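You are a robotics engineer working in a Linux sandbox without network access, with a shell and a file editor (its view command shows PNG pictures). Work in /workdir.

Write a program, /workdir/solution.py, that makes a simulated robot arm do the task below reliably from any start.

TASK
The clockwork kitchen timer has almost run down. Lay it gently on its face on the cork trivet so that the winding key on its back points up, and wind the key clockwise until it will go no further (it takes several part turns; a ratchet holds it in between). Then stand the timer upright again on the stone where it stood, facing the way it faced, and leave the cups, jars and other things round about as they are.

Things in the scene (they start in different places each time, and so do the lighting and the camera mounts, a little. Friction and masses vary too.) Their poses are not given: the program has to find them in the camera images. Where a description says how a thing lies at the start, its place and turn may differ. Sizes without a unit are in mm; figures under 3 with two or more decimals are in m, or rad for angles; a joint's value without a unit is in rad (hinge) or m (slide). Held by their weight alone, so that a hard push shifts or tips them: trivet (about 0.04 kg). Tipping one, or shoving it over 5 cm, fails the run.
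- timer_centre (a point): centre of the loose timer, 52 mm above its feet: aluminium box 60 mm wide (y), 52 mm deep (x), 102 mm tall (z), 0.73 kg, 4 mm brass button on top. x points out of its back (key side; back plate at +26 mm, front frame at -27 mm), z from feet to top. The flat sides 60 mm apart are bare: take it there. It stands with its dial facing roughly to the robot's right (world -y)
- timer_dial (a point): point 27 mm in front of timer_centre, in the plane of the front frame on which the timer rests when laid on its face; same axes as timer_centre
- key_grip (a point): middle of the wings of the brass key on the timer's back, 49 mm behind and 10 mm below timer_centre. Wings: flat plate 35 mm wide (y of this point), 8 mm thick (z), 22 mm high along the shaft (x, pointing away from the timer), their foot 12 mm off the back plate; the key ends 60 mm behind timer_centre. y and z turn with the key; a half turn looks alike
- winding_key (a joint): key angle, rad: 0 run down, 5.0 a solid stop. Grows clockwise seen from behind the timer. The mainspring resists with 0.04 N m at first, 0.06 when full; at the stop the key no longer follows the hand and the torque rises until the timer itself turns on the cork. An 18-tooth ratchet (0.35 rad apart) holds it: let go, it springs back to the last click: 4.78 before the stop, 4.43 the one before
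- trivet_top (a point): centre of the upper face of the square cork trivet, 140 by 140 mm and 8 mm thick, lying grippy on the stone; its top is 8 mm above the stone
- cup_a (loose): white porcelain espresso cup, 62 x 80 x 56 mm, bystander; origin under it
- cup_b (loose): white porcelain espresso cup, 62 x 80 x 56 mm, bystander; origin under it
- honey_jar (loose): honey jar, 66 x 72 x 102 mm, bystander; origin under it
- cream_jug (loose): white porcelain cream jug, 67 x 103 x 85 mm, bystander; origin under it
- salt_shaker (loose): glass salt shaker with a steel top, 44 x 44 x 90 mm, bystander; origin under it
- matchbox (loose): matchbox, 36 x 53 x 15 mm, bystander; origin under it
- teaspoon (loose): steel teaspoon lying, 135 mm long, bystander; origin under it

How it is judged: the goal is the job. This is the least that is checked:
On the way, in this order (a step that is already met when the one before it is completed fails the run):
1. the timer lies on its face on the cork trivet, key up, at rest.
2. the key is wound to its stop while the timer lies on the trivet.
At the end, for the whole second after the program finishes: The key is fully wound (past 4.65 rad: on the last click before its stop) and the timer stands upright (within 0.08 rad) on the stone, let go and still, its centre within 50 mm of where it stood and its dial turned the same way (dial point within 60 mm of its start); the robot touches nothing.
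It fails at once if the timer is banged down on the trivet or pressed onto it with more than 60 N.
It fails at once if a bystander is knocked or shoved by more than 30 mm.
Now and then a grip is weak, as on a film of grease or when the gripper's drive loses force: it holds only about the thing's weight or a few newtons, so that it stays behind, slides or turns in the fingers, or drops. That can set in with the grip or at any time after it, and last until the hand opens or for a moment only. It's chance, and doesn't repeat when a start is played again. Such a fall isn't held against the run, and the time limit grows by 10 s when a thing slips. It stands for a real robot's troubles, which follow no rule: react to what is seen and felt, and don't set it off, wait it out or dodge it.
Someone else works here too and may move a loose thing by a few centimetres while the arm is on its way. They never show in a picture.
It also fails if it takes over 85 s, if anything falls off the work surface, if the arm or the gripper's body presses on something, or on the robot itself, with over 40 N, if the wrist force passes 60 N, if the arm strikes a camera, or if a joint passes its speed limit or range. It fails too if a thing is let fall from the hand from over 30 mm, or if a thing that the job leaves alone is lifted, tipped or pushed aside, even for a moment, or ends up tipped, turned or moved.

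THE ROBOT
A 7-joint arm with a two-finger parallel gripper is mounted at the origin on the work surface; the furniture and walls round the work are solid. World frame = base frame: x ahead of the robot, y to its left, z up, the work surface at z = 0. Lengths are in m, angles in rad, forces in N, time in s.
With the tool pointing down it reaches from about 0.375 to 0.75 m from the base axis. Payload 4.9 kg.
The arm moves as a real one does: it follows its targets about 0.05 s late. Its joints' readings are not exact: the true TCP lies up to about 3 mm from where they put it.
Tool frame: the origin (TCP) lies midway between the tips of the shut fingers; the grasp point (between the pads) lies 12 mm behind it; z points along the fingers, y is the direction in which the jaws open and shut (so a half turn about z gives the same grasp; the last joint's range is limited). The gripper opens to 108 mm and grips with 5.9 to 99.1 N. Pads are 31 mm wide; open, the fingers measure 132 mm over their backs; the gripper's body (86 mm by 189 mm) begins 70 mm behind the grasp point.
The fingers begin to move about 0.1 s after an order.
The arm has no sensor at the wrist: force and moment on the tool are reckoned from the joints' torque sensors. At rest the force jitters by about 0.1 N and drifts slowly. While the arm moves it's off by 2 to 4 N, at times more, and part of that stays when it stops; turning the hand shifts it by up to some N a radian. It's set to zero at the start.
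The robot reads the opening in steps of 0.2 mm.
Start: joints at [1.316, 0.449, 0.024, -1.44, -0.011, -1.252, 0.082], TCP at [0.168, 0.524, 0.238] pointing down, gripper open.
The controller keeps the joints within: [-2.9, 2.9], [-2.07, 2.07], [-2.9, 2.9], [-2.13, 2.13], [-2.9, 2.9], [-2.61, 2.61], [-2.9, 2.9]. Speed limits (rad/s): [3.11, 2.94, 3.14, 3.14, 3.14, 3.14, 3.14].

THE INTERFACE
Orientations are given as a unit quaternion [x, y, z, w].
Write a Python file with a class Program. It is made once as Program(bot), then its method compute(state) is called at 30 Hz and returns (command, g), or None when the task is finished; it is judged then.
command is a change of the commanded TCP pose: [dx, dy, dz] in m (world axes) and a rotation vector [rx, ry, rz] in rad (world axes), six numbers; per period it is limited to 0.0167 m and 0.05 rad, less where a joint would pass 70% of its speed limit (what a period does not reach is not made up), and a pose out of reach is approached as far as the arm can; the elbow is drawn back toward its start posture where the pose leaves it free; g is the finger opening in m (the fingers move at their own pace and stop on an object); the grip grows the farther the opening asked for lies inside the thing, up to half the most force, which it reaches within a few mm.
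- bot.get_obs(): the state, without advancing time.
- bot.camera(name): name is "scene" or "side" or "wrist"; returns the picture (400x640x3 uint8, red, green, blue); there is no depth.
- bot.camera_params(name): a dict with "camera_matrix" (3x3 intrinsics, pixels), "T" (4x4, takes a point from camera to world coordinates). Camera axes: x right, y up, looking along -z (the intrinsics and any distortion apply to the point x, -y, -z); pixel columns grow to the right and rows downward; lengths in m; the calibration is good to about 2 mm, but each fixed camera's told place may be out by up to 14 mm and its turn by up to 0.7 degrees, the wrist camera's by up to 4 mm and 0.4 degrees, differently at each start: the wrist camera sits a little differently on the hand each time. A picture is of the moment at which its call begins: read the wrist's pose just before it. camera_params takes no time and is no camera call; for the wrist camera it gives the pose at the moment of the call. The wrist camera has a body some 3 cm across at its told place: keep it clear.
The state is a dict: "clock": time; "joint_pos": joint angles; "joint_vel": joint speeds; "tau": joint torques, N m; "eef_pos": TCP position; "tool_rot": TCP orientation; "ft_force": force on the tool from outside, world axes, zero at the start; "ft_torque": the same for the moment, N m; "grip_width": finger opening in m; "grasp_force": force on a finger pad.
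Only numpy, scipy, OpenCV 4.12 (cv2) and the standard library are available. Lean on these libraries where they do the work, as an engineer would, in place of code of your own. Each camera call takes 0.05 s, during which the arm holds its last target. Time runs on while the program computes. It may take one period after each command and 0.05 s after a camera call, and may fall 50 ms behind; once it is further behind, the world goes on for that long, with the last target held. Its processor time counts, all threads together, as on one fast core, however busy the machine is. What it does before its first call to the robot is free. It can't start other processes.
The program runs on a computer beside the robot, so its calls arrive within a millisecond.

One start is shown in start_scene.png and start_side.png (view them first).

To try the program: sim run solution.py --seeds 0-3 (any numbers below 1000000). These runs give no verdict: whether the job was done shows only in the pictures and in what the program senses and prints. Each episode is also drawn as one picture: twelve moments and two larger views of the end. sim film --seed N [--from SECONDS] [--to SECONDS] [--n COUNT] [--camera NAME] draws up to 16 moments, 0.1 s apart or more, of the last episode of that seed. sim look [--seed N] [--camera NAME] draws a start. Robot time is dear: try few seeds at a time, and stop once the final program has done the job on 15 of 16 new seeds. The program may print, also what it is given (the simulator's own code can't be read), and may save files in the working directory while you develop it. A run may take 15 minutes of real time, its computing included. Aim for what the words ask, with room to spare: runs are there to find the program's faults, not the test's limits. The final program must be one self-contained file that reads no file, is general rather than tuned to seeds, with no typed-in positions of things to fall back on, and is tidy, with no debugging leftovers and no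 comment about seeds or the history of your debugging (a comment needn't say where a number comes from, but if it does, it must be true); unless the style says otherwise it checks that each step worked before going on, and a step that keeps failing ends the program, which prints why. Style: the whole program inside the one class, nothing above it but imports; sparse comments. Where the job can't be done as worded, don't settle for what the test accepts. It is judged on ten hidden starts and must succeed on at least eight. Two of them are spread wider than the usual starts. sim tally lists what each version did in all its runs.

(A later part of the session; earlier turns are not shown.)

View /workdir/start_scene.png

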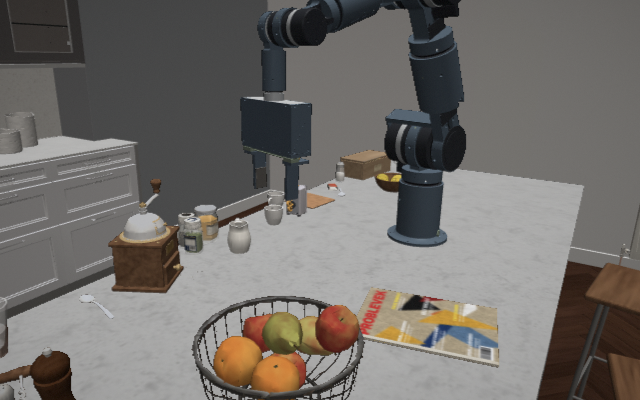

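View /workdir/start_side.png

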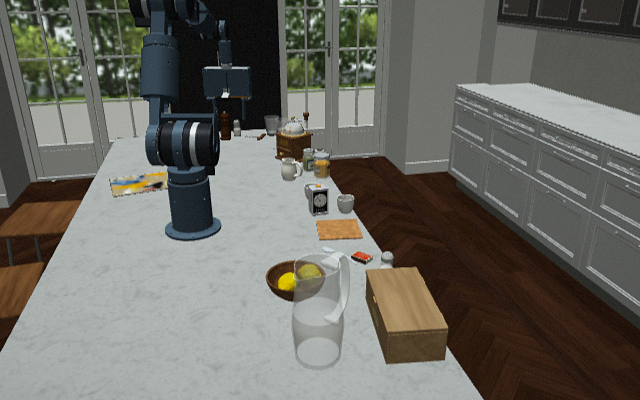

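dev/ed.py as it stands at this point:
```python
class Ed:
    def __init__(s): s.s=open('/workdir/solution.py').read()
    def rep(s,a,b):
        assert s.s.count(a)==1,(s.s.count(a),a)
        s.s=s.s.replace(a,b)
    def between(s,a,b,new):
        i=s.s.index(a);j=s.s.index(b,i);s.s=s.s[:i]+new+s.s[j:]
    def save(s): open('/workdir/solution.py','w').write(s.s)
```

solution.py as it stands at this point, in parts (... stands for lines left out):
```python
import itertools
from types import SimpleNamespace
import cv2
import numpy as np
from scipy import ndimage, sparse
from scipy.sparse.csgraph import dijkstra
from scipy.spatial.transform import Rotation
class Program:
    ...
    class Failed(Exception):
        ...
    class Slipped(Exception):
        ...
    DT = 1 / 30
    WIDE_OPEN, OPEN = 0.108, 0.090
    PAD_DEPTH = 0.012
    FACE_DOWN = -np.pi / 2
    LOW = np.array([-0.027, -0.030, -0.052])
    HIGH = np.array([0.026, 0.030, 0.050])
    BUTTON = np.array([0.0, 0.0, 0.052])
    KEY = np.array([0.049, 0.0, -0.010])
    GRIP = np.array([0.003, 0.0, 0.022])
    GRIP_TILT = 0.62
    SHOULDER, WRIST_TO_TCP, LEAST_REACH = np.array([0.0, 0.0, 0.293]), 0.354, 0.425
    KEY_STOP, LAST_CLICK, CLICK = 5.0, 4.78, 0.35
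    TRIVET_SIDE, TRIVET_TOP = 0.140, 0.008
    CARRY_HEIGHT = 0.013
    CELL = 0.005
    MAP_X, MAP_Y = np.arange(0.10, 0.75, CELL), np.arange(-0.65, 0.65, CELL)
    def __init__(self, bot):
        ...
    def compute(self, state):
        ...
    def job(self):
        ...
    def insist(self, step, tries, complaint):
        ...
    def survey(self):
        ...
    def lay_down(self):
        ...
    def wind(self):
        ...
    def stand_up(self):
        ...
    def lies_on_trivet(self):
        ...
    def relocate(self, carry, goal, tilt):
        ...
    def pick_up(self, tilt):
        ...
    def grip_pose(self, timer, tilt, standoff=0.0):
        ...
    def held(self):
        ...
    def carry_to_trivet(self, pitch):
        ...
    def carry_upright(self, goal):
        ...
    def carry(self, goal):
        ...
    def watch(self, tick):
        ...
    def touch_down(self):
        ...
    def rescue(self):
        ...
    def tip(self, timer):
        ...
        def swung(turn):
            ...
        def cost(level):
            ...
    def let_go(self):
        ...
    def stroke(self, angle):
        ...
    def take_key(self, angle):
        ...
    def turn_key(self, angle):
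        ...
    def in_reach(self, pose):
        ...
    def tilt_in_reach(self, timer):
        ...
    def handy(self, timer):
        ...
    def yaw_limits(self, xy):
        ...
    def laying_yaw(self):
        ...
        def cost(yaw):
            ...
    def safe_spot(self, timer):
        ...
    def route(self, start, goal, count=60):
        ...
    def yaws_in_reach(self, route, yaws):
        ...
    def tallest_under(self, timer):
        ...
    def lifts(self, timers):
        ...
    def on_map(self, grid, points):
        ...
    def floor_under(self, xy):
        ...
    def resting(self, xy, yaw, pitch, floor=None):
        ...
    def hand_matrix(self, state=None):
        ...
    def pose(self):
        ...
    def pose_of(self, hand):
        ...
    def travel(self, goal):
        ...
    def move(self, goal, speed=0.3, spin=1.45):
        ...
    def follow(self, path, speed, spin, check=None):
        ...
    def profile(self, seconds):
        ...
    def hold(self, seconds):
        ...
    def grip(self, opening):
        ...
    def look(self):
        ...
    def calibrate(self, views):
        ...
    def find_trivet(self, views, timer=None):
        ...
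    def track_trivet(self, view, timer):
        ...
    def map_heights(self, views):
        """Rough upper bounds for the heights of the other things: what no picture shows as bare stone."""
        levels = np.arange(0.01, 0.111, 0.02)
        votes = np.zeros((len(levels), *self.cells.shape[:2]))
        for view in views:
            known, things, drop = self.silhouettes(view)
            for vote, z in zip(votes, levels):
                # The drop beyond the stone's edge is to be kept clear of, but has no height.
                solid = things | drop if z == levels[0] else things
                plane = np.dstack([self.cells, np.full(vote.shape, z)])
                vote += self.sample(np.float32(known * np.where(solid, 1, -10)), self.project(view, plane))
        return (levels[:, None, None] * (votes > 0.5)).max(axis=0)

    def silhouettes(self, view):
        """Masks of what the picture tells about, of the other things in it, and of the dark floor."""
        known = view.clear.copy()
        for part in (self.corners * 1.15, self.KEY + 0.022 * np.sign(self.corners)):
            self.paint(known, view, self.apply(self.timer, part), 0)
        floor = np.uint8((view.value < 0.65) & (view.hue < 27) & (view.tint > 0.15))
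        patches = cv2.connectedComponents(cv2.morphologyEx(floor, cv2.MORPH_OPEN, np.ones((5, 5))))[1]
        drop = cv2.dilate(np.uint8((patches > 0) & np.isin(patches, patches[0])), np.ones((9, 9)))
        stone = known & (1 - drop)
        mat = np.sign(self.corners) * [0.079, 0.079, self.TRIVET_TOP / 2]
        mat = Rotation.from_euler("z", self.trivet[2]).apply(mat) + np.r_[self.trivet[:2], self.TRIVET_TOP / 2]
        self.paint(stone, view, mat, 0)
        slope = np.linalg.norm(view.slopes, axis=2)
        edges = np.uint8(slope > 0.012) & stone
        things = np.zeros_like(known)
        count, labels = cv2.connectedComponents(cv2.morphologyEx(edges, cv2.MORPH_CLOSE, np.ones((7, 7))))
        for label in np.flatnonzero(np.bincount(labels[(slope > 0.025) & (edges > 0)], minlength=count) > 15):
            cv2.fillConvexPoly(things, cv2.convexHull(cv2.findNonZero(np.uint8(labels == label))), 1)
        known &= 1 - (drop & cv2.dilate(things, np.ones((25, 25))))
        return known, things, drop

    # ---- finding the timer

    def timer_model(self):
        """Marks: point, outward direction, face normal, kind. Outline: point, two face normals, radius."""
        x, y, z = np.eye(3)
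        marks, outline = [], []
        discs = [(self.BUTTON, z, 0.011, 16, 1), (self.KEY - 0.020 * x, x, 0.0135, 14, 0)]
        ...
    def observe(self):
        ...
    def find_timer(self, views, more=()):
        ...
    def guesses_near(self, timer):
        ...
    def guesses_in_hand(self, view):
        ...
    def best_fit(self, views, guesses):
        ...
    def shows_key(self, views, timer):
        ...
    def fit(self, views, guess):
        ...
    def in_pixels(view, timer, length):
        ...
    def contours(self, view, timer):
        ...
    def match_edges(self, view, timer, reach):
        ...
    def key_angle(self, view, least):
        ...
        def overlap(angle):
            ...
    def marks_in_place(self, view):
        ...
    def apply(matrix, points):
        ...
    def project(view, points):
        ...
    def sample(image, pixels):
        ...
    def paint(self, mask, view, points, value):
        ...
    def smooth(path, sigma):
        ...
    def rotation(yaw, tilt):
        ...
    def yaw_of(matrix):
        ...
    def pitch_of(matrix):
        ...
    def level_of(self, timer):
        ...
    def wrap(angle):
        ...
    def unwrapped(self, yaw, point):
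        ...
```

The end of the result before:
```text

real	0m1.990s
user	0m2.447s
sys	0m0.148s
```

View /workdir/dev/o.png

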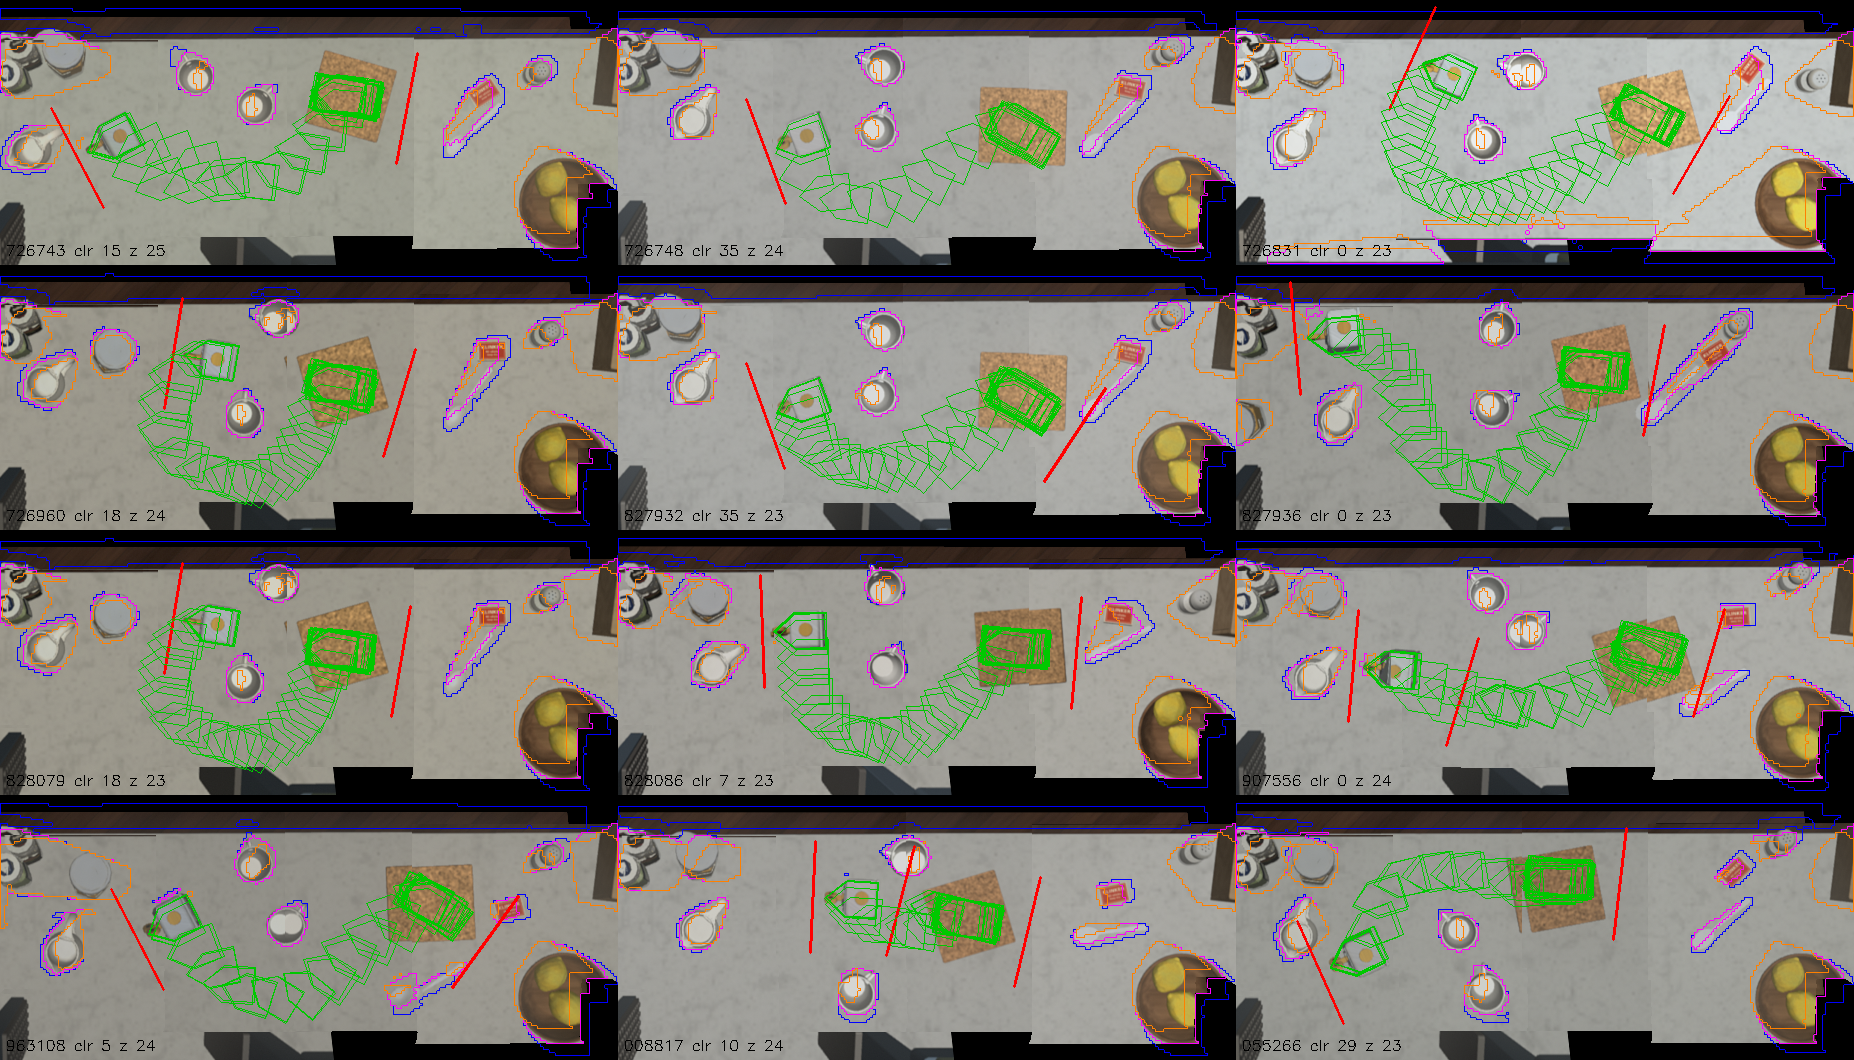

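```bash
cd /workdir; python3 - <<'E'
import sys;sys.path.insert(0,'dev')
from ed import Ed
e=Ed();rep=e.rep
rep("""            known, things, drop = self.silhouettes(view)
""","""            known, behind_timer, things, drop = self.silhouettes(view)
""")
rep("""                vote += self.sample(np.float32(known * np.where(solid, 1, -10)), self.project(view, plane))
        return (levels[:, None, None] * (votes > 0.5)).max(axis=0)
""","""                verdict = np.where(behind_timer, -0.6, known * np.where(solid, 1, -10))
                vote += self.sample(np.float32(verdict), self.project(view, plane))
        grounded = ndimage.binary_dilation(ndimage.binary_opening(votes[0] > 0.5), iterations=4)
        return grounded * (levels[:, None, None] * (votes > 0.5)).max(axis=0)
""")
rep('''"""Masks of what the picture tells about, of the other things in it, and of the dark floor."""
        known = view.clear.copy()
        for part in (self.corners * 1.15, self.KEY + 0.022 * np.sign(self.corners)):
            self.paint(known, view, self.apply(self.timer, part), 0)
''','''"""Masks of what the picture tells about, the timer, the other things and the dark floor."""
        known = cv2.erode(view.clear, np.ones((17, 17)))
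        timer = np.zeros_like(known)
        for part in (self.corners * 1.2, self.KEY + 0.024 * np.sign(self.corners)):
            self.paint(timer, view, self.apply(self.timer, part), 1)
''')
rep("stone = known & (1 - drop)","stone = known & (1 - drop) & (1 - timer)")
rep("return known, things, drop","return known, timer, things, drop")
e.save()
E
time python3 dev/t10.py 9 0
```

View /workdir/dev/o.png

```text

real	0m2.063s
user	0m2.481s
sys	0m0.184s
```

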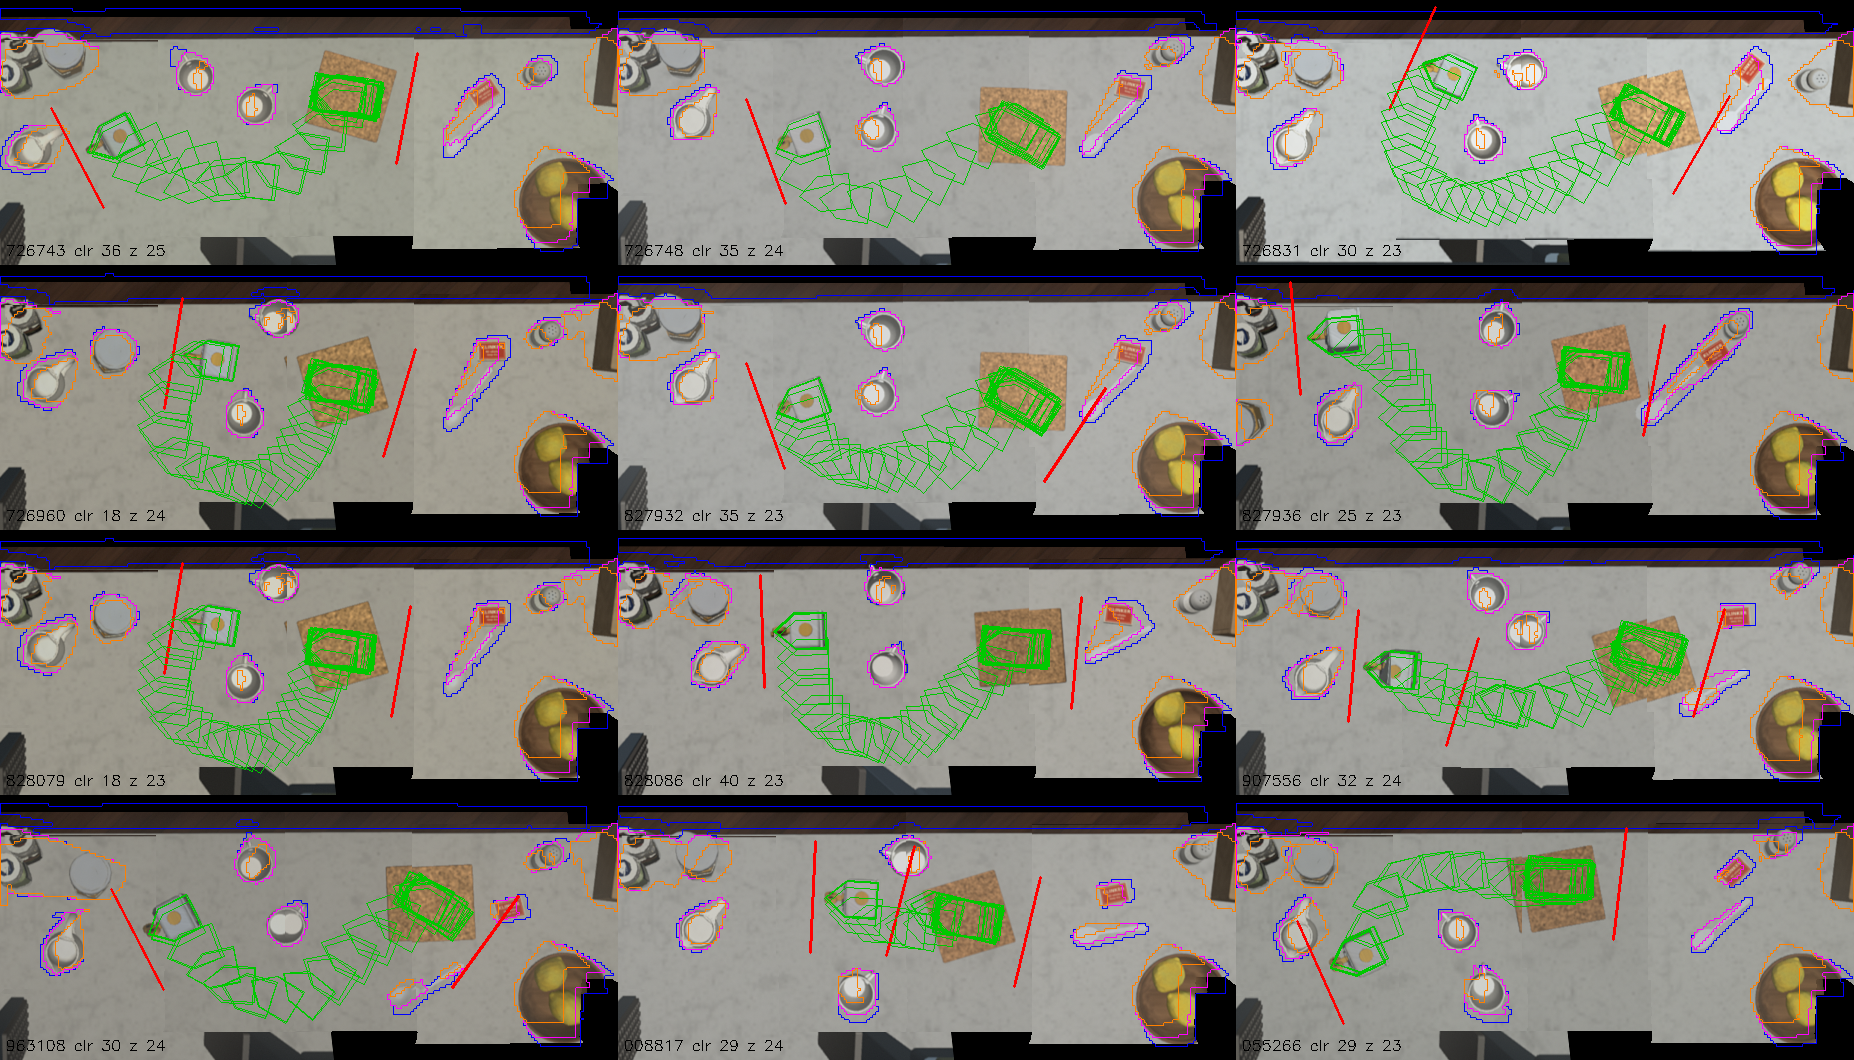

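```bash
cd /workdir; python3 - <<'E'
import sys;sys.path.insert(0,'dev')
from ed import Ed
e=Ed();rep=e.rep
rep("GRIP = np.array([0.003, 0.0, 0.022])","GRIP = np.array([0.003, 0.0, 0.024])")
e.between("        floor = np.uint8(","        mat = np.sign",'''        floor = np.uint8((view.value < 0.65) & (view.hue < 27) & (view.tint > 0.15))
        patches = cv2.connectedComponents(cv2.morphologyEx(floor, cv2.MORPH_OPEN, np.ones((5, 5))))[1]
        red_label = np.uint8((view.hue < 16) & (view.tint > 0.5) & (view.value > 0.65))
        red_label = cv2.morphologyEx(cv2.morphologyEx(red_label, cv2.MORPH_CLOSE, np.ones((7, 7))), cv2.MORPH_OPEN, np.ones((11, 11)))
        flat = cv2.dilate(np.uint8((patches > 0) & np.isin(patches, patches[0])), np.ones((9, 9)))
        flat |= cv2.dilate(red_label, np.ones((15, 15)))
        stone = known & (1 - flat) & (1 - timer)
''')
e.between("        count, labels =","    # ---- finding",'''        edges = cv2.morphologyEx(edges, cv2.MORPH_CLOSE, np.ones((7, 7)))
        for contour in cv2.findContours(edges, cv2.RETR_EXTERNAL, cv2.CHAIN_APPROX_SIMPLE)[0]:
            compact = max(cv2.minAreaRect(contour)[1]) < 88
            shape = cv2.fillPoly(np.zeros_like(known), [cv2.convexHull(contour) if compact else contour], 1)
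            if cv2.countNonZero(shape & strong) > 15:
                things |= shape
        known &= 1 - (flat & cv2.dilate(things, np.ones((25, 25))) & (1 - red_label))
        return known, timer, things, flat

''')
rep("        edges = np.uint8(slope > 0.012) & stone\n","        edges, strong = np.uint8(slope > 0.012) & stone, np.uint8(slope > 0.025) & stone\n")
rep("known, behind_timer, things, drop = ","known, behind_timer, things, flat = ")
rep("                # The drop beyond the stone's edge is to be kept clear of, but has no height.\n                solid = things | drop if","                solid = things | flat if")
rep('"""Masks of what the picture tells about, the timer, the other things and the dark floor."""','"""Masks: the usable picture, the timer, the other things, and what is flat (floor, matchbox)."""')
e.save()
E
time python3 dev/t10.py 9 0; cat solution.py
```

View /workdir/dev/o.png

```text
import itertools
from types import SimpleNamespace

import cv2
import numpy as np
from scipy import ndimage, sparse
from scipy.sparse.csgraph import dijkstra
from scipy.spatial.transform import Rotation


class Program:
    """Lays the timer on the trivet, winds it and stands it back, guided by the wrist camera.

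    A hand pose is [x, y, z, yaw, tilt]: yaw is the bearing of the camera side, and a positive
    tilt leans the hand to that side. A timer pose is a 4x4 matrix; its pitch is 0 upright.
    """

    class Failed(Exception):
        pass

    class Slipped(Exception):
        pass

    DT = 1 / 30
    WIDE_OPEN, OPEN = 0.108, 0.090
    PAD_DEPTH = 0.012
    FACE_DOWN = -np.pi / 2
    LOW = np.array([-0.027, -0.030, -0.052])
    HIGH = np.array([0.026, 0.030, 0.050])
    BUTTON = np.array([0.0, 0.0, 0.052])
    KEY = np.array([0.049, 0.0, -0.010])
    GRIP = np.array([0.003, 0.0, 0.024])
    GRIP_TILT = 0.62
    SHOULDER, WRIST_TO_TCP, LEAST_REACH = np.array([0.0, 0.0, 0.293]), 0.354, 0.425
    KEY_STOP, LAST_CLICK, CLICK = 5.0, 4.78, 0.35
    TRIVET_SIDE, TRIVET_TOP = 0.140, 0.008
    CARRY_HEIGHT = 0.013
    CELL = 0.005
    MAP_X, MAP_Y = np.arange(0.10, 0.75, CELL), np.arange(-0.65, 0.65, CELL)

    def __init__(self, bot):
        cv2.setNumThreads(1)
        self.bot = bot
        self.corners = np.array(list(itertools.product(*zip(self.LOW, self.HIGH))))
        self.marks, self.outline = self.timer_model()
        self.cells = np.stack(np.meshgrid(self.MAP_X, self.MAP_Y, indexing="ij"), -1)
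        self.camera_shift = np.zeros(3)
        self.opening = self.WIDE_OPEN
        self.picked_before = False
        self.steps = self.job()

    def compute(self, state):
        self.state = state
        try:
            return next(self.steps, None)
        except self.Failed as why:
            print("Giving up:", why)
            return None

    # ---- the job

    def job(self):
        yield from self.survey()
        yield from self.insist(self.lay_down, 4, "the timer could not be laid on the trivet")
        yield from self.wind()
        yield from self.insist(self.stand_up, 4, "the timer could not be stood back in its place")
        print("The timer is wound and stands in its place.")

    def insist(self, step, tries, complaint):
        for _ in range(tries):
            if (yield from step()):
                return
        raise self.Failed(complaint)

    def survey(self):
        views = []
        for x, y in ((0.34, 0.33), (0.38, 0.11), (0.38, -0.11), (0.36, -0.32)):
            yield from self.move([x, y, 0.40, 0.0, -0.1], speed=0.45)
            views.append(self.look())
        self.calibrate(views)
        self.trivet = self.find_trivet(views)
        if self.trivet is None:
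            raise self.Failed("the trivet is not to be seen")
        self.timer = self.find_timer(views)
        if self.timer is None:
            raise self.Failed("the timer is not to be seen")
        self.heights = self.map_heights(views)

    def lay_down(self):
        tilt = self.tilt_in_reach(self.timer)
        if tilt < self.GRIP_TILT:
            yield from self.relocate(self.carry, self.handy(self.timer), tilt)
        else:
            yield from self.relocate(self.carry_to_trivet, self.level_of(self.timer), tilt)
        return self.lies_on_trivet()

    def wind(self):
        angle = None
        for _ in range(6):
            before, angle = yield from self.take_key(angle)
            yield from self.turn_key(angle)
            view = yield from self.observe()
            if not self.lies_on_trivet():
                yield from self.insist(self.lay_down, 2, "the timer keeps leaving the trivet")
                continue
            dragged = self.wrap(self.yaw_of(before) - self.yaw_of(self.timer))
            angle = self.key_angle(view, angle - self.CLICK)
            print(f"Key at {angle:.2f} rad, timer turned {dragged:.2f} rad.")
            # At the stop the timer turns with the hand, and the key falls back on the last click.
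            if abs(self.wrap(2 * (angle - self.LAST_CLICK))) < self.CLICK and dragged > 0.04:
                return
        raise self.Failed("the key does not reach its stop")

    def stand_up(self):
        tilt = self.tilt_in_reach(self.timer)
        if self.level_of(self.timer) == 0 and np.linalg.norm(self.timer[:2, 3] - self.home[:2, 3]) < 0.05:
            yield from self.relocate(self.carry, self.home, min(tilt, self.tilt_in_reach(self.home)))
        elif tilt == self.GRIP_TILT:
            yield from self.relocate(self.carry_upright, self.handy(self.home), tilt)
        else:
            yield from self.lay_down()
        turn = Rotation.from_matrix(self.timer[:3, :3] @ self.home[:3, :3].T).magnitude()
        level = self.timer[2, 2] > np.cos(0.06)
        return level and turn < 0.15 and np.linalg.norm(self.timer[:2, 3] - self.home[:2, 3]) < 0.02

    def lies_on_trivet(self):
        off_centre = np.linalg.norm(self.timer[:2, 3] - self.trivet[:2])
        return self.timer[2, 0] > np.cos(0.07) and off_centre < 0.03

    # ---- handling the timer

    def relocate(self, carry, goal, tilt):
        """Picks the timer up, carries it, sets it down and looks where it has ended up."""
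        if (yield from self.pick_up(tilt)):
            try:
                yield from carry(goal)
                yield from self.touch_down()
            except self.Slipped:
                yield from self.rescue()
            self.timer = self.held()
        yield from self.let_go()

    def pick_up(self, tilt):
        self.opening = self.OPEN
        for standoff in (0.115, 0.065, 0.0):
            for _ in range(3):
                aim = self.grip_pose(self.timer, tilt, standoff)
                yield from self.travel(aim) if standoff > 0.1 else self.move(aim, speed=0.15)
                yield from self.observe()
                error = (self.grip_pose(self.timer, tilt, standoff) - self.pose()) * [1, 1, 1, 0.05, 0.05]
                if np.linalg.norm(error) < (0.008 if standoff else 0.002):
                    break
            if np.linalg.norm(error) > 0.008:
                return False
        if not self.picked_before:
            self.home = self.resting(self.timer[:2, 3], self.yaw_of(self.timer), 0.0, 0.0)
            self.picked_before = True
        yield from self.grip(0.050)
        if abs(self.state["grip_width"] - 0.060) > 0.004 or self.state["grasp_force"] < 20:
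            print("No firm grip on the timer.")
            return False
        view = yield from self.observe()
        self.in_hand = np.linalg.inv(view.hand) @ self.timer
        self.marks_at_pickup = self.marks_in_place(view)
        self.loads = []
        return True

    def grip_pose(self, timer, tilt, standoff=0.0):
        """The hand pose for a grip that has the given tilt while the timer is upright."""
        tilt = max(tilt + self.pitch_of(timer), -1.0)
        point = self.apply(timer, self.GRIP)
        yaw = self.unwrapped(self.yaw_of(timer), point)
        along = self.rotation(yaw, tilt)[:, 2]
        return np.r_[point + (self.PAD_DEPTH - standoff) * along, yaw, tilt]

    def held(self):
        return self.hand_matrix() @ self.in_hand

    def carry_to_trivet(self, pitch):
        yield from self.carry(self.resting(self.trivet[:2], self.laying_yaw(), pitch))
        self.track_trivet(self.look(), self.held())
        yaw = self.laying_yaw()
        yield from self.carry(self.resting(self.trivet[:2], yaw, self.FACE_DOWN))
        self.track_trivet(self.look(), self.held())
        if np.linalg.norm(self.held()[:2, 3] - self.trivet[:2]) > 0.008:
            yield from self.carry(self.resting(self.trivet[:2], yaw, self.FACE_DOWN))

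    def carry_upright(self, goal):
        if self.level_of(self.timer) == self.FACE_DOWN:
            yield from self.carry(self.handy(self.resting(self.timer[:2, 3], self.yaw_of(self.timer), 0.0)))
        yield from self.carry(goal)

    def carry(self, goal):
        """Moves the held timer low over the stone, round what is in the way, to just above goal."""
        start = self.held()
        route = self.route(start[:2, 3], goal[:2, 3])
        yaw0 = self.unwrapped(self.yaw_of(start), route[0])
        yaws = np.linspace(yaw0, self.unwrapped(self.yaw_of(goal), route[-1]), len(route))
        pitches = np.linspace(self.pitch_of(start), self.pitch_of(goal), len(route))
        if np.linalg.norm(route[-1] - route[0]) > 0.06 and pitches[0] > self.FACE_DOWN / 2:
            yaws = self.yaws_in_reach(route, yaws)
        timers = [self.resting(*pose, floor=0.0) for pose in zip(route, yaws, pitches)]
        lifts = self.lifts(timers)
        hand_in_timer = np.linalg.inv(self.in_hand)
        path = []
        for timer, lift in zip(timers, lifts):
            timer[2, 3] += lift
            path.append(self.pose_of(timer @ hand_in_timer))
        if path[0][2] - self.pose()[2] > 0.004:
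            yield from self.follow(path[:1], 0.08, 1.0, self.watch)
        yield from self.follow(path, 0.22, 1.1, self.watch)

    def watch(self, tick):
        """Raises Slipped if the grip slackens or the timer shifts in the wrist camera's picture."""
        self.loads.append(self.state["ft_force"][2])
        jolt = self.loads[-1] - np.median(self.loads[-7:]) > 4.5
        if self.state["grasp_force"] < 12:
            raise self.Slipped
        if (jolt or tick % 7 == 0) and self.marks_in_place(self.look()) < 0.5 * self.marks_at_pickup:
            raise self.Slipped

    def touch_down(self):
        """Lowers the timer slowly until it is felt to rest."""
        timer = self.held()
        gap = self.apply(timer, self.corners)[:, 2].min() - self.floor_under(timer[:2, 3])
        if gap > 0.018:
            yield from self.move(self.pose() - [0, 0, gap - 0.016, 0, 0], speed=0.08)
            gap = 0.016
        step, forces = 0.014 * self.DT, [self.state["ft_force"][2]] * 4
        for _ in range(int((gap + 0.012) / step)):
            yield np.array([0, 0, -step, 0, 0, 0]), self.opening
            forces.append(self.state["ft_force"][2])
            if forces[-1] - np.median(forces[-10:-3]) > 5:
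                break

    def rescue(self):
        """Sets a slipping timer down where it is, as level as it can, to be gripped afresh."""
        print("The timer slipped.")
        for last_try in (False, False, True):
            yield from self.hold(0.25)
            view = self.look()
            timer = self.best_fit([view], self.guesses_in_hand(view))
            if timer is None:
                return
            self.in_hand = np.linalg.inv(view.hand) @ timer
            corners = self.apply(timer, self.corners)
            aloft = corners[:, 2].min() > max(self.floor_under(c[:2]) for c in corners) + 0.004
            lean = self.pitch_of(timer) - self.level_of(timer)
            spot = self.safe_spot(timer)
            if last_try:
                break
            if abs(lean) > 0.25:
                yield from self.tip(timer)
            elif aloft and np.linalg.norm(spot - timer[:2, 3]) > 0.005:
                yield from self.move(self.pose() + np.r_[spot - timer[:2, 3], 0, 0, 0], speed=0.1)
            else:
                break
        if aloft:
            yield from self.touch_down()

    def tip(self, timer):
        """Swings the timer level about its lowest edge; beyond the hand's tilt it must turn in the fingers."""
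        corners = self.apply(timer, self.corners)
        edge = corners[np.argsort(corners[:, 2])[:2]].mean(axis=0)

        def swung(turn):
            swing = np.eye(4)
            swing[:3, :3] = Rotation.from_rotvec(turn * timer[:3, 1]).as_matrix()
            swing[:3, 3] = edge - swing[:3, :3] @ edge
            return swing

        def cost(level):
            result = swung(level - self.pitch_of(timer)) @ timer
            stranded = not self.in_reach(self.grip_pose(result, self.GRIP_TILT - 0.6 * level))
            return abs(level - self.pitch_of(timer)) + (self.tallest_under(result) > 0) + stranded

        angle = min(0.0, self.FACE_DOWN, key=cost) - self.pitch_of(timer)
        pose = self.pose()
        pads = pose[:3] - self.PAD_DEPTH * self.rotation(*pose[3:])[:, 2]
        rest = self.state["ft_force"][2]
        path = []
        for turn in np.linspace(0, angle, 10):
            tilt = np.clip(pose[4] + turn, -1.0, 0.9)
            point = self.apply(swung(turn), pads) + [0, 0, 0.002]
            path.append(np.r_[point + self.PAD_DEPTH * self.rotation(pose[3], tilt)[:, 2], pose[3], tilt])
        yield from self.follow(path, 0.05, 0.7, lambda tick: self.state["ft_force"][2] > rest + 15)

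    def let_go(self):
        yield from self.grip(self.OPEN)
        pose = self.pose()
        pose[:3] -= 0.11 * self.rotation(*pose[3:])[:, 2]
        yield from self.move(pose, speed=0.2)
        view = yield from self.observe()
        if np.linalg.norm(self.timer[:2, 3] - self.trivet[:2]) < 0.08:
            self.track_trivet(view, self.timer)

    # ---- winding

    def stroke(self, angle):
        left = self.KEY_STOP + 0.17 - angle
        return left if left < 2.7 else min(2.6, left / 2 + 0.3)

    def take_key(self, angle):
        self.opening = 0.07
        key = self.apply(self.timer, self.KEY)
        above = np.r_[key + [0, 0, 0.055], self.pose()[3], 0.0]
        if angle is None:
            yield from self.travel(above)
        view = yield from self.observe()
        angle = self.key_angle(view, 0.08 if angle is None else angle - self.CLICK)
        wings = self.yaw_of(self.timer) + np.pi / 2 - angle
        turns = self.wrap(2 * (wings - above[3])) / 2 + np.pi * np.arange(-2, 3)
        joint = self.state["joint_pos"][6] - turns
        short = np.maximum(0, joint + self.stroke(angle) - 2.7) + 10 * np.maximum(0, -2.7 - joint)
        above[3] += turns[np.argmin(abs(turns) + 100 * short)]
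        yield from self.move(above)
        view = yield from self.observe()
        angle = self.key_angle(view, angle - 1)
        above[3] += self.wrap(2 * (self.yaw_of(self.timer) + np.pi / 2 - angle - above[3])) / 2
        above[:3] = self.apply(self.timer, self.KEY) - [0, 0, self.PAD_DEPTH - 0.002]
        self.opening = 0.03
        yield from self.move(above, speed=0.15)
        yield from self.move(above, speed=0.02)
        return self.timer, angle

    def turn_key(self, angle):
        """One part turn, pressing lightly so that the cork keeps the timer from following."""
        rest = self.state["ft_force"][2]
        yield from self.grip(0.006)
        turn = min(self.stroke(angle), 2.8 - self.state["joint_pos"][6])
        # The key is eased back onto its click: let fly, it can jump the ratchet.
        reached = min(angle + turn, self.KEY_STOP)
        back = (reached - self.LAST_CLICK) % self.CLICK
        sunk = 0.0
        for step in np.r_[np.zeros(8), turn * self.profile(turn / 1.3), np.zeros(4), -back * self.profile(0.3), np.zeros(3)]:
            if abs(self.state["grip_width"] - 0.008) > 0.004:
< truncated lines 337-636 >
...tour], 1)
            if cv2.countNonZero(shape & strong) > 15:
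                things |= shape
        known &= 1 - (flat & cv2.dilate(things, np.ones((25, 25))) & (1 - red_label))
        return known, timer, things, flat

    # ---- finding the timer

    def timer_model(self):
        """Marks: point, outward direction, face normal, kind. Outline: point, two face normals, radius."""
        x, y, z = np.eye(3)
        marks, outline = [], []
        discs = [(self.BUTTON, z, 0.011, 16, 1), (self.KEY - 0.020 * x, x, 0.0135, 14, 0)]
        discs += [(np.array([0.027, a, b]), x, 0.0025, 8, 0) for a in (-0.02, 0.02) for b in (-0.039, 0.035)]
        for centre, normal, radius, count, kind in discs:
            for a in np.arange(count) * 2 * np.pi / count:
                out = np.cos(a) * y + np.sin(a) * np.cross(normal, y)
                marks.append(np.r_[centre + radius * out, out, normal, kind])
        for a in np.r_[np.linspace(0.5, 2.64, 12), np.linspace(3.64, 5.78, 12)]:
            out = np.cos(a) * y + np.sin(a) * z
            marks.append(np.r_[[-0.026, 0, 0.007] + 0.0245 * out, -out, -x, 0])
        for s, t in itertools.product((-1, 1), np.linspace(-0.9, 0.9, 8)):
            marks.append(np.r_[-0.0255, 0.0247 * s, 0.038 * t, s * y, -x, 0])
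            marks.append(np.r_[-0.0255, 0.0247 * t, 0.0007 + 0.0383 * s, s * z, -x, 0])
        low, high = self.LOW + [0, 0, 0.002], self.HIGH - [0.001, 0, 0]
        for (i, j), s, t in itertools.product(((0, 1), (0, 2), (1, 2)), (-1, 1), (-1, 1)):
            first, second, k = s * np.eye(3)[i], t * np.eye(3)[j], 3 - i - j
            radius = 0.002 if first[0] < 0 else 0.0075
            corner = np.where(first + second > 0, high, low) - radius * (first + second)
            for along in np.arange(low[k] + 0.007, high[k] - 0.005, 0.005):
                corner[k] = along
                outline.append(np.r_[corner, first, second, radius])
        return np.array(marks), np.array(outline)

    def observe(self):
        """Updates the timer's pose from a new picture, searching more widely if need be."""
        view = self.look()
        timer, support = self.fit([view], self.timer)
        if support < 0.72:
            found = self.find_timer([view], self.guesses_near(self.timer))
            if support < 0.6 or found is not None and self.fit([view], found)[1] > support + 0.1:
                timer = found
        if timer is None:
            x, y = self.timer[:2, 3]
            views = []
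            for bearing in np.arctan2(y, x) + np.array([0.25, -0.25]):
                yield from self.travel(np.array([0.4 * np.cos(bearing), 0.4 * np.sin(bearing), 0.3, bearing, -0.1]))
                views.append(self.look())
            view, timer = views[-1], self.find_timer(views, self.guesses_near(self.timer))
        if timer is None:
            raise self.Failed("the timer is lost from sight")
        self.timer = timer
        return view

    def find_timer(self, views, more=()):
        """Tries each brass blob as the button or the key of a standing or a lying timer."""
        guesses = list(more)
        for pitch in (0.0, self.FACE_DOWN):
            poses = np.array([self.resting((0, 0), yaw, pitch, 0.004) for yaw in np.arange(36) * np.pi / 18])
            for view, anchor in itertools.product(views, (self.BUTTON, self.KEY)):
                offsets = poses[:, :3, :3] @ anchor + poses[:, :3, 3]
                stats, centres = cv2.connectedComponentsWithStats(np.uint8(view.warm * (view.value > 0.45)))[2:]
                for area, centre in zip(stats[1:, 4], centres[1:]):
                    ray = view.axes @ np.linalg.solve(view.matrix, np.r_[centre, 1])
                    depth = (offsets[0, 2] - view.eye[2]) / ray[2]
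                    if depth > 0 and 0.008 < area ** 0.5 * depth / view.matrix[0, 0] < 0.034:
                        moved = poses.copy()
                        moved[:, :3, 3] += view.eye + depth * ray - offsets
                        guesses.extend(moved)
        return self.best_fit(views, np.array(guesses)) if guesses else None

    def guesses_near(self, timer):
        steps = np.arange(-3, 4)
        return [self.resting(timer[:2, 3] + 0.008 * np.array([i, j]), self.yaw_of(timer) + 0.18 * k, self.level_of(timer))
                for i, j, k in itertools.product(steps, steps, steps)]

    def guesses_in_hand(self, view):
        timer = view.hand @ self.in_hand
        guesses = []
        for pitch in np.arange(-1.7, 1.3, 0.15):
            turned = self.resting(timer[:2, 3], self.yaw_of(timer), pitch, 0.0)
            ahead = np.cross(turned[:3, 1], [0, 0, 1])
            for shift, lift in itertools.product(np.arange(-0.06, 0.061, 0.006), np.arange(0, 0.031, 0.006)):
                guesses.append(turned.copy())
                guesses[-1][:3, 3] += shift * ahead + [0, 0, lift]
        return np.array(guesses)

    def best_fit(self, views, guesses):
        """Sifts guessed poses by colour, then by nearness to edges, and fits the best of them."""
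        plain = np.vstack([self.corners * 0.75, self.corners * [0.8, 0.8, 0]])
        points = np.einsum("nij,pj->npi", guesses[:, :3, :3], np.vstack([self.BUTTON, self.KEY, plain]))
        points += guesses[:, None, :3, 3]
        colour, coverage = 0, []
        for view in views:
            pixels = self.project(view, points)
            eye = np.einsum("nji,nj->ni", guesses[:, :3, :3], view.eye - guesses[:, :3, 3])
            shown = np.column_stack([eye[:, 2] > 0.08, eye[:, 0] > -0.03])
            brass = cv2.GaussianBlur(cv2.dilate(view.warm, np.ones((7, 7))), (0, 0), 3)
            colour += (shown * self.sample(view.clear * (brass - 0.85), pixels[:, :2])).sum(axis=1)
            colour -= 0.1 * self.sample(view.warm, pixels[:, 2:]).sum(axis=1)
            coverage.append(self.sample(view.clear, pixels).mean(axis=1))
        colour += 3 * np.minimum(0, np.max(coverage, axis=0) - 0.5)
        ranking = []
        for _ in range(300):
            pick = colour.argmax()
            if colour[pick] < -1.2:
                break
            colour[np.abs(points[:, [2, 9]] - points[pick, [2, 9]]).max(axis=(1, 2)) < 0.003] = -np.inf
            view = views[np.argmax([share[pick] for share in coverage])]
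            reach = self.in_pixels(view, guesses[pick], 0.005)
            _, error, found, _ = self.match_edges(view, guesses[pick], reach)
            ranking.append(((found * np.exp(-(error / reach) ** 2)).sum() / max(len(found), 50), pick))
        best, timer = 0.62, None
        for _, pick in sorted(ranking, reverse=True)[:10]:
            fitted, support = self.fit(views, guesses[pick])
            if support > best and self.shows_key(views, fitted):
                best, timer = support, fitted
        return timer

    def shows_key(self, views, timer):
        """Whether there is brass where the key should be, in every picture that faces it."""
        for view in views:
            mask = np.zeros_like(view.clear)
            self.paint(mask, view, self.apply(timer, self.KEY + 0.006 * np.sign(self.corners)), 1)
            faced = self.apply(np.linalg.inv(timer), view.eye)[0] > -0.03
            if faced and cv2.mean(view.clear, mask)[0] > 0.9 and cv2.mean(view.warm, mask)[0] < 0.25:
                return False
        return True

    def fit(self, views, guess):
        """Pulls the model's contours onto edges; returns the pose and the share of contour matched."""
        timer = guess.copy()
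        for reach, slack in ((0.008, 0.02), (0.005, 0.05), (0.003, 0.1), (0.002, 0.1), (0, 0.1), (0, None), (0, None)):
            if slack is None:
                level = self.resting(timer[:2, 3], self.yaw_of(timer), self.level_of(timer), 0.0)[:3, :3]
                slack = 0.1
                if Rotation.from_matrix(level @ timer[:3, :3].T).magnitude() < 0.05:
                    timer[:3, :3], slack = level, 1e-4
            reach = max(3, *(self.in_pixels(view, timer, reach) for view in views))
            jacobian, error, found, _ = map(np.concatenate, zip(*(self.match_edges(v, timer, reach) for v in views)))
            if found.sum() < 15:
                return guess, 0.0
            weight = found / (1 + (3 * error / reach) ** 2)
            damping = np.diag(np.array([0.02, 0.02, 0.003, slack, slack, 0.2]) ** -2.0)
            step = np.linalg.solve(jacobian.T * weight @ jacobian + damping, jacobian.T @ (weight * error))
            timer[:3, 3] += step[:3]
            timer[:3, :3] = Rotation.from_rotvec(step[3:]).as_matrix() @ timer[:3, :3]
        return timer, (found & (abs(error) < 1.3)).sum() / max(len(found), 50)

    @staticmethod
    def in_pixels(view, timer, length):
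        return min(16, round(length * view.matrix[0, 0] / np.linalg.norm(timer[:3, 3] - view.eye)))

    def contours(self, view, timer):
        eye = self.apply(np.linalg.inv(timer), view.eye)
        rays = eye - self.marks[:, :3]
        marks = self.marks[(rays * self.marks[:, 6:9]).sum(axis=1) > 0.2 * np.linalg.norm(rays, axis=1)]
        rays = eye - self.outline[:, :3]
        on_rim = (rays * self.outline[:, 3:6]).sum(axis=1) * (rays * self.outline[:, 6:9]).sum(axis=1) < 0
        core, first, second, radius = np.split(self.outline[on_rim], [3, 6, 9], axis=1)
        along = np.cross(first, second)
        out = np.cross(along, rays[on_rim])
        out *= np.sign((out * (first + second)).sum(axis=1))[:, None] / np.linalg.norm(out, axis=1)[:, None]
        points = self.apply(timer, np.vstack([marks[:, :3], core + radius * out]))
        tangents = np.vstack([np.cross(marks[:, 3:6], marks[:, 6:9]), along]) @ timer[:3, :3].T
        outs = np.vstack([marks[:, 3:6], out]) @ timer[:3, :3].T
        kinds = np.r_[marks[:, 9], np.full(len(core), 2)]
        pixels = self.project(view, points)
        normals = (self.project(view, points + 1e-4 * tangents) - pixels)[:, ::-1] * [1, -1]
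        side = np.sign((normals * (self.project(view, points + 1e-4 * outs) - pixels)).sum(axis=1))
        normals *= (side / np.linalg.norm(normals, axis=1))[:, None]
        if not len(points):
            return points, pixels, normals, kinds
        shown = self.sample(view.clear, pixels[None])[0] > 0
        shown &= (kinds > 0) | (self.sample(view.warm, pixels[None])[0] < 0.1)
        return points[shown], pixels[shown], normals[shown], kinds[shown]

    def match_edges(self, view, timer, reach):
        points, pixels, normals, kinds = self.contours(view, timer)
        if not len(points):
            return np.zeros((0, 6)), np.zeros(0), np.zeros(0, bool), kinds
        offsets = np.arange(-reach - 0.5, reach + 0.6, 0.5)
        slopes = self.sample(view.slopes, pixels[:, None] + offsets[:, None] * normals[:, None])
        slopes = slopes.reshape(len(points), -1, 2, 2)
        across = np.einsum("pock,pk->cpo", slopes, normals)
        shade, tint = across * (abs(across) > 0.8 * np.moveaxis(np.linalg.norm(slopes, axis=3), 2, 0))
        strength = np.choose(kinds.astype(int)[:, None], [shade, -tint, abs(shade) + np.maximum(tint, 0)])
        peaks = (strength[:, 1:-1] >= np.maximum(strength[:, :-2], strength[:, 2:])) * strength[:, 1:-1]
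        pick = (np.minimum(peaks, 0.08) * np.exp(-(offsets[1:-1] / reach) ** 2)).argmax(axis=1)
        rows = np.arange(len(points))
        before, peak, after = (strength[rows, pick + i] for i in range(3))
        error = offsets[pick + 1] + 0.25 * np.clip((after - before) / (2 * peak - before - after + 1e-6), -1, 1)
        pull = np.column_stack([((self.project(view, points + 1e-4 * axis) - pixels) * normals).sum(axis=1) / 1e-4
                                for axis in np.eye(3)])
        return np.hstack([pull, np.cross(points - timer[:3, 3], pull)]), error, peaks[rows, pick] > 0.012, kinds

    def key_angle(self, view, least):
        """The key's angle, taken in the half turn above least, from the outline of its wings."""
        rim = np.array([[0.011 * np.cos(a), 0.011 * np.sin(a), z] for a in np.arange(16) * np.pi / 8 for z in (-0.004, 0.004)])

        def overlap(angle):
            mask = np.zeros_like(view.clear)
            for side in (-0.0075, 0.0075):
                wing = Rotation.from_euler("x", -angle).apply(rim + [0, side, 0]) + self.KEY
                self.paint(mask, view, self.apply(self.timer, wing), 1)
            return cv2.mean(brass, mask)[0] * cv2.countNonZero(mask)

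        body = np.zeros_like(view.clear)
        self.paint(body, view, self.apply(self.timer, 0.95 * self.corners), 1)
        brass = view.clear * (view.warm * body + view.warm - 1)
        rough = max(np.arange(0, np.pi, 0.1), key=overlap)
        angles = rough + np.linspace(-0.2, 0.2, 11)
        curve = np.polyfit(angles - rough, [overlap(a) for a in angles], 2)
        least = min(least, self.KEY_STOP - np.pi)
        return least + (rough + np.clip(-curve[1] / (2 * curve[0]), -0.1, 0.1) - least) % np.pi

    def marks_in_place(self, view):
        """How many points of the screws, the ratchet and the button show where the held timer has them."""
        _, error, found, kinds = self.match_edges(view, view.hand @ self.in_hand, 3)
        return np.sum(found & (abs(error) < 2) & (kinds < 2))

    # ---- geometry

    @staticmethod
    def apply(matrix, points):
        return points @ matrix[:3, :3].T + matrix[:3, 3]

    @staticmethod
    def project(view, points):
        rays = (points - view.eye) @ (view.axes @ view.matrix.T)
        return rays[..., :2] / np.maximum(rays[..., 2:], 1e-3)

    @staticmethod
    def sample(image, pixels):
        return cv2.remap(image, pixels.astype(np.float32), None, cv2.INTER_LINEAR)

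    def paint(self, mask, view, points, value):
        hull = cv2.convexHull(np.round(16 * self.project(view, points)).astype(np.int32))
        cv2.fillConvexPoly(mask, hull, value, shift=4)

    @staticmethod
    def smooth(path, sigma):
        """Gaussian smoothing that keeps both ends in place."""
        margin = int(4 * sigma + 1)
        padding = [(margin, margin)] + [(0, 0)] * (path.ndim - 1)
        padded = np.pad(path, padding, "reflect", reflect_type="odd")
        return ndimage.gaussian_filter1d(padded, sigma, axis=0)[margin:-margin]

    @staticmethod
    def rotation(yaw, tilt):
        return Rotation.from_euler("ZYX", [yaw, tilt, np.pi]).as_matrix()

    @staticmethod
    def yaw_of(matrix):
        return np.arctan2(-matrix[0, 1], matrix[1, 1])

    @staticmethod
    def pitch_of(matrix):
        return np.arctan2(-matrix[2, 0], matrix[2, 2])

    def level_of(self, timer):
        return 0.0 if self.pitch_of(timer) > self.FACE_DOWN / 2 else self.FACE_DOWN

    @staticmethod
    def wrap(angle):
        return (angle + np.pi) % (2 * np.pi) - np.pi

    def unwrapped(self, yaw, point):
        """The same yaw, counted so that the last joint is nearest its middle."""
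        bearing = np.arctan2(point[1], point[0])
        return bearing + self.wrap(yaw - bearing)

real	0m2.021s
user	0m2.428s
sys	0m0.196s
```

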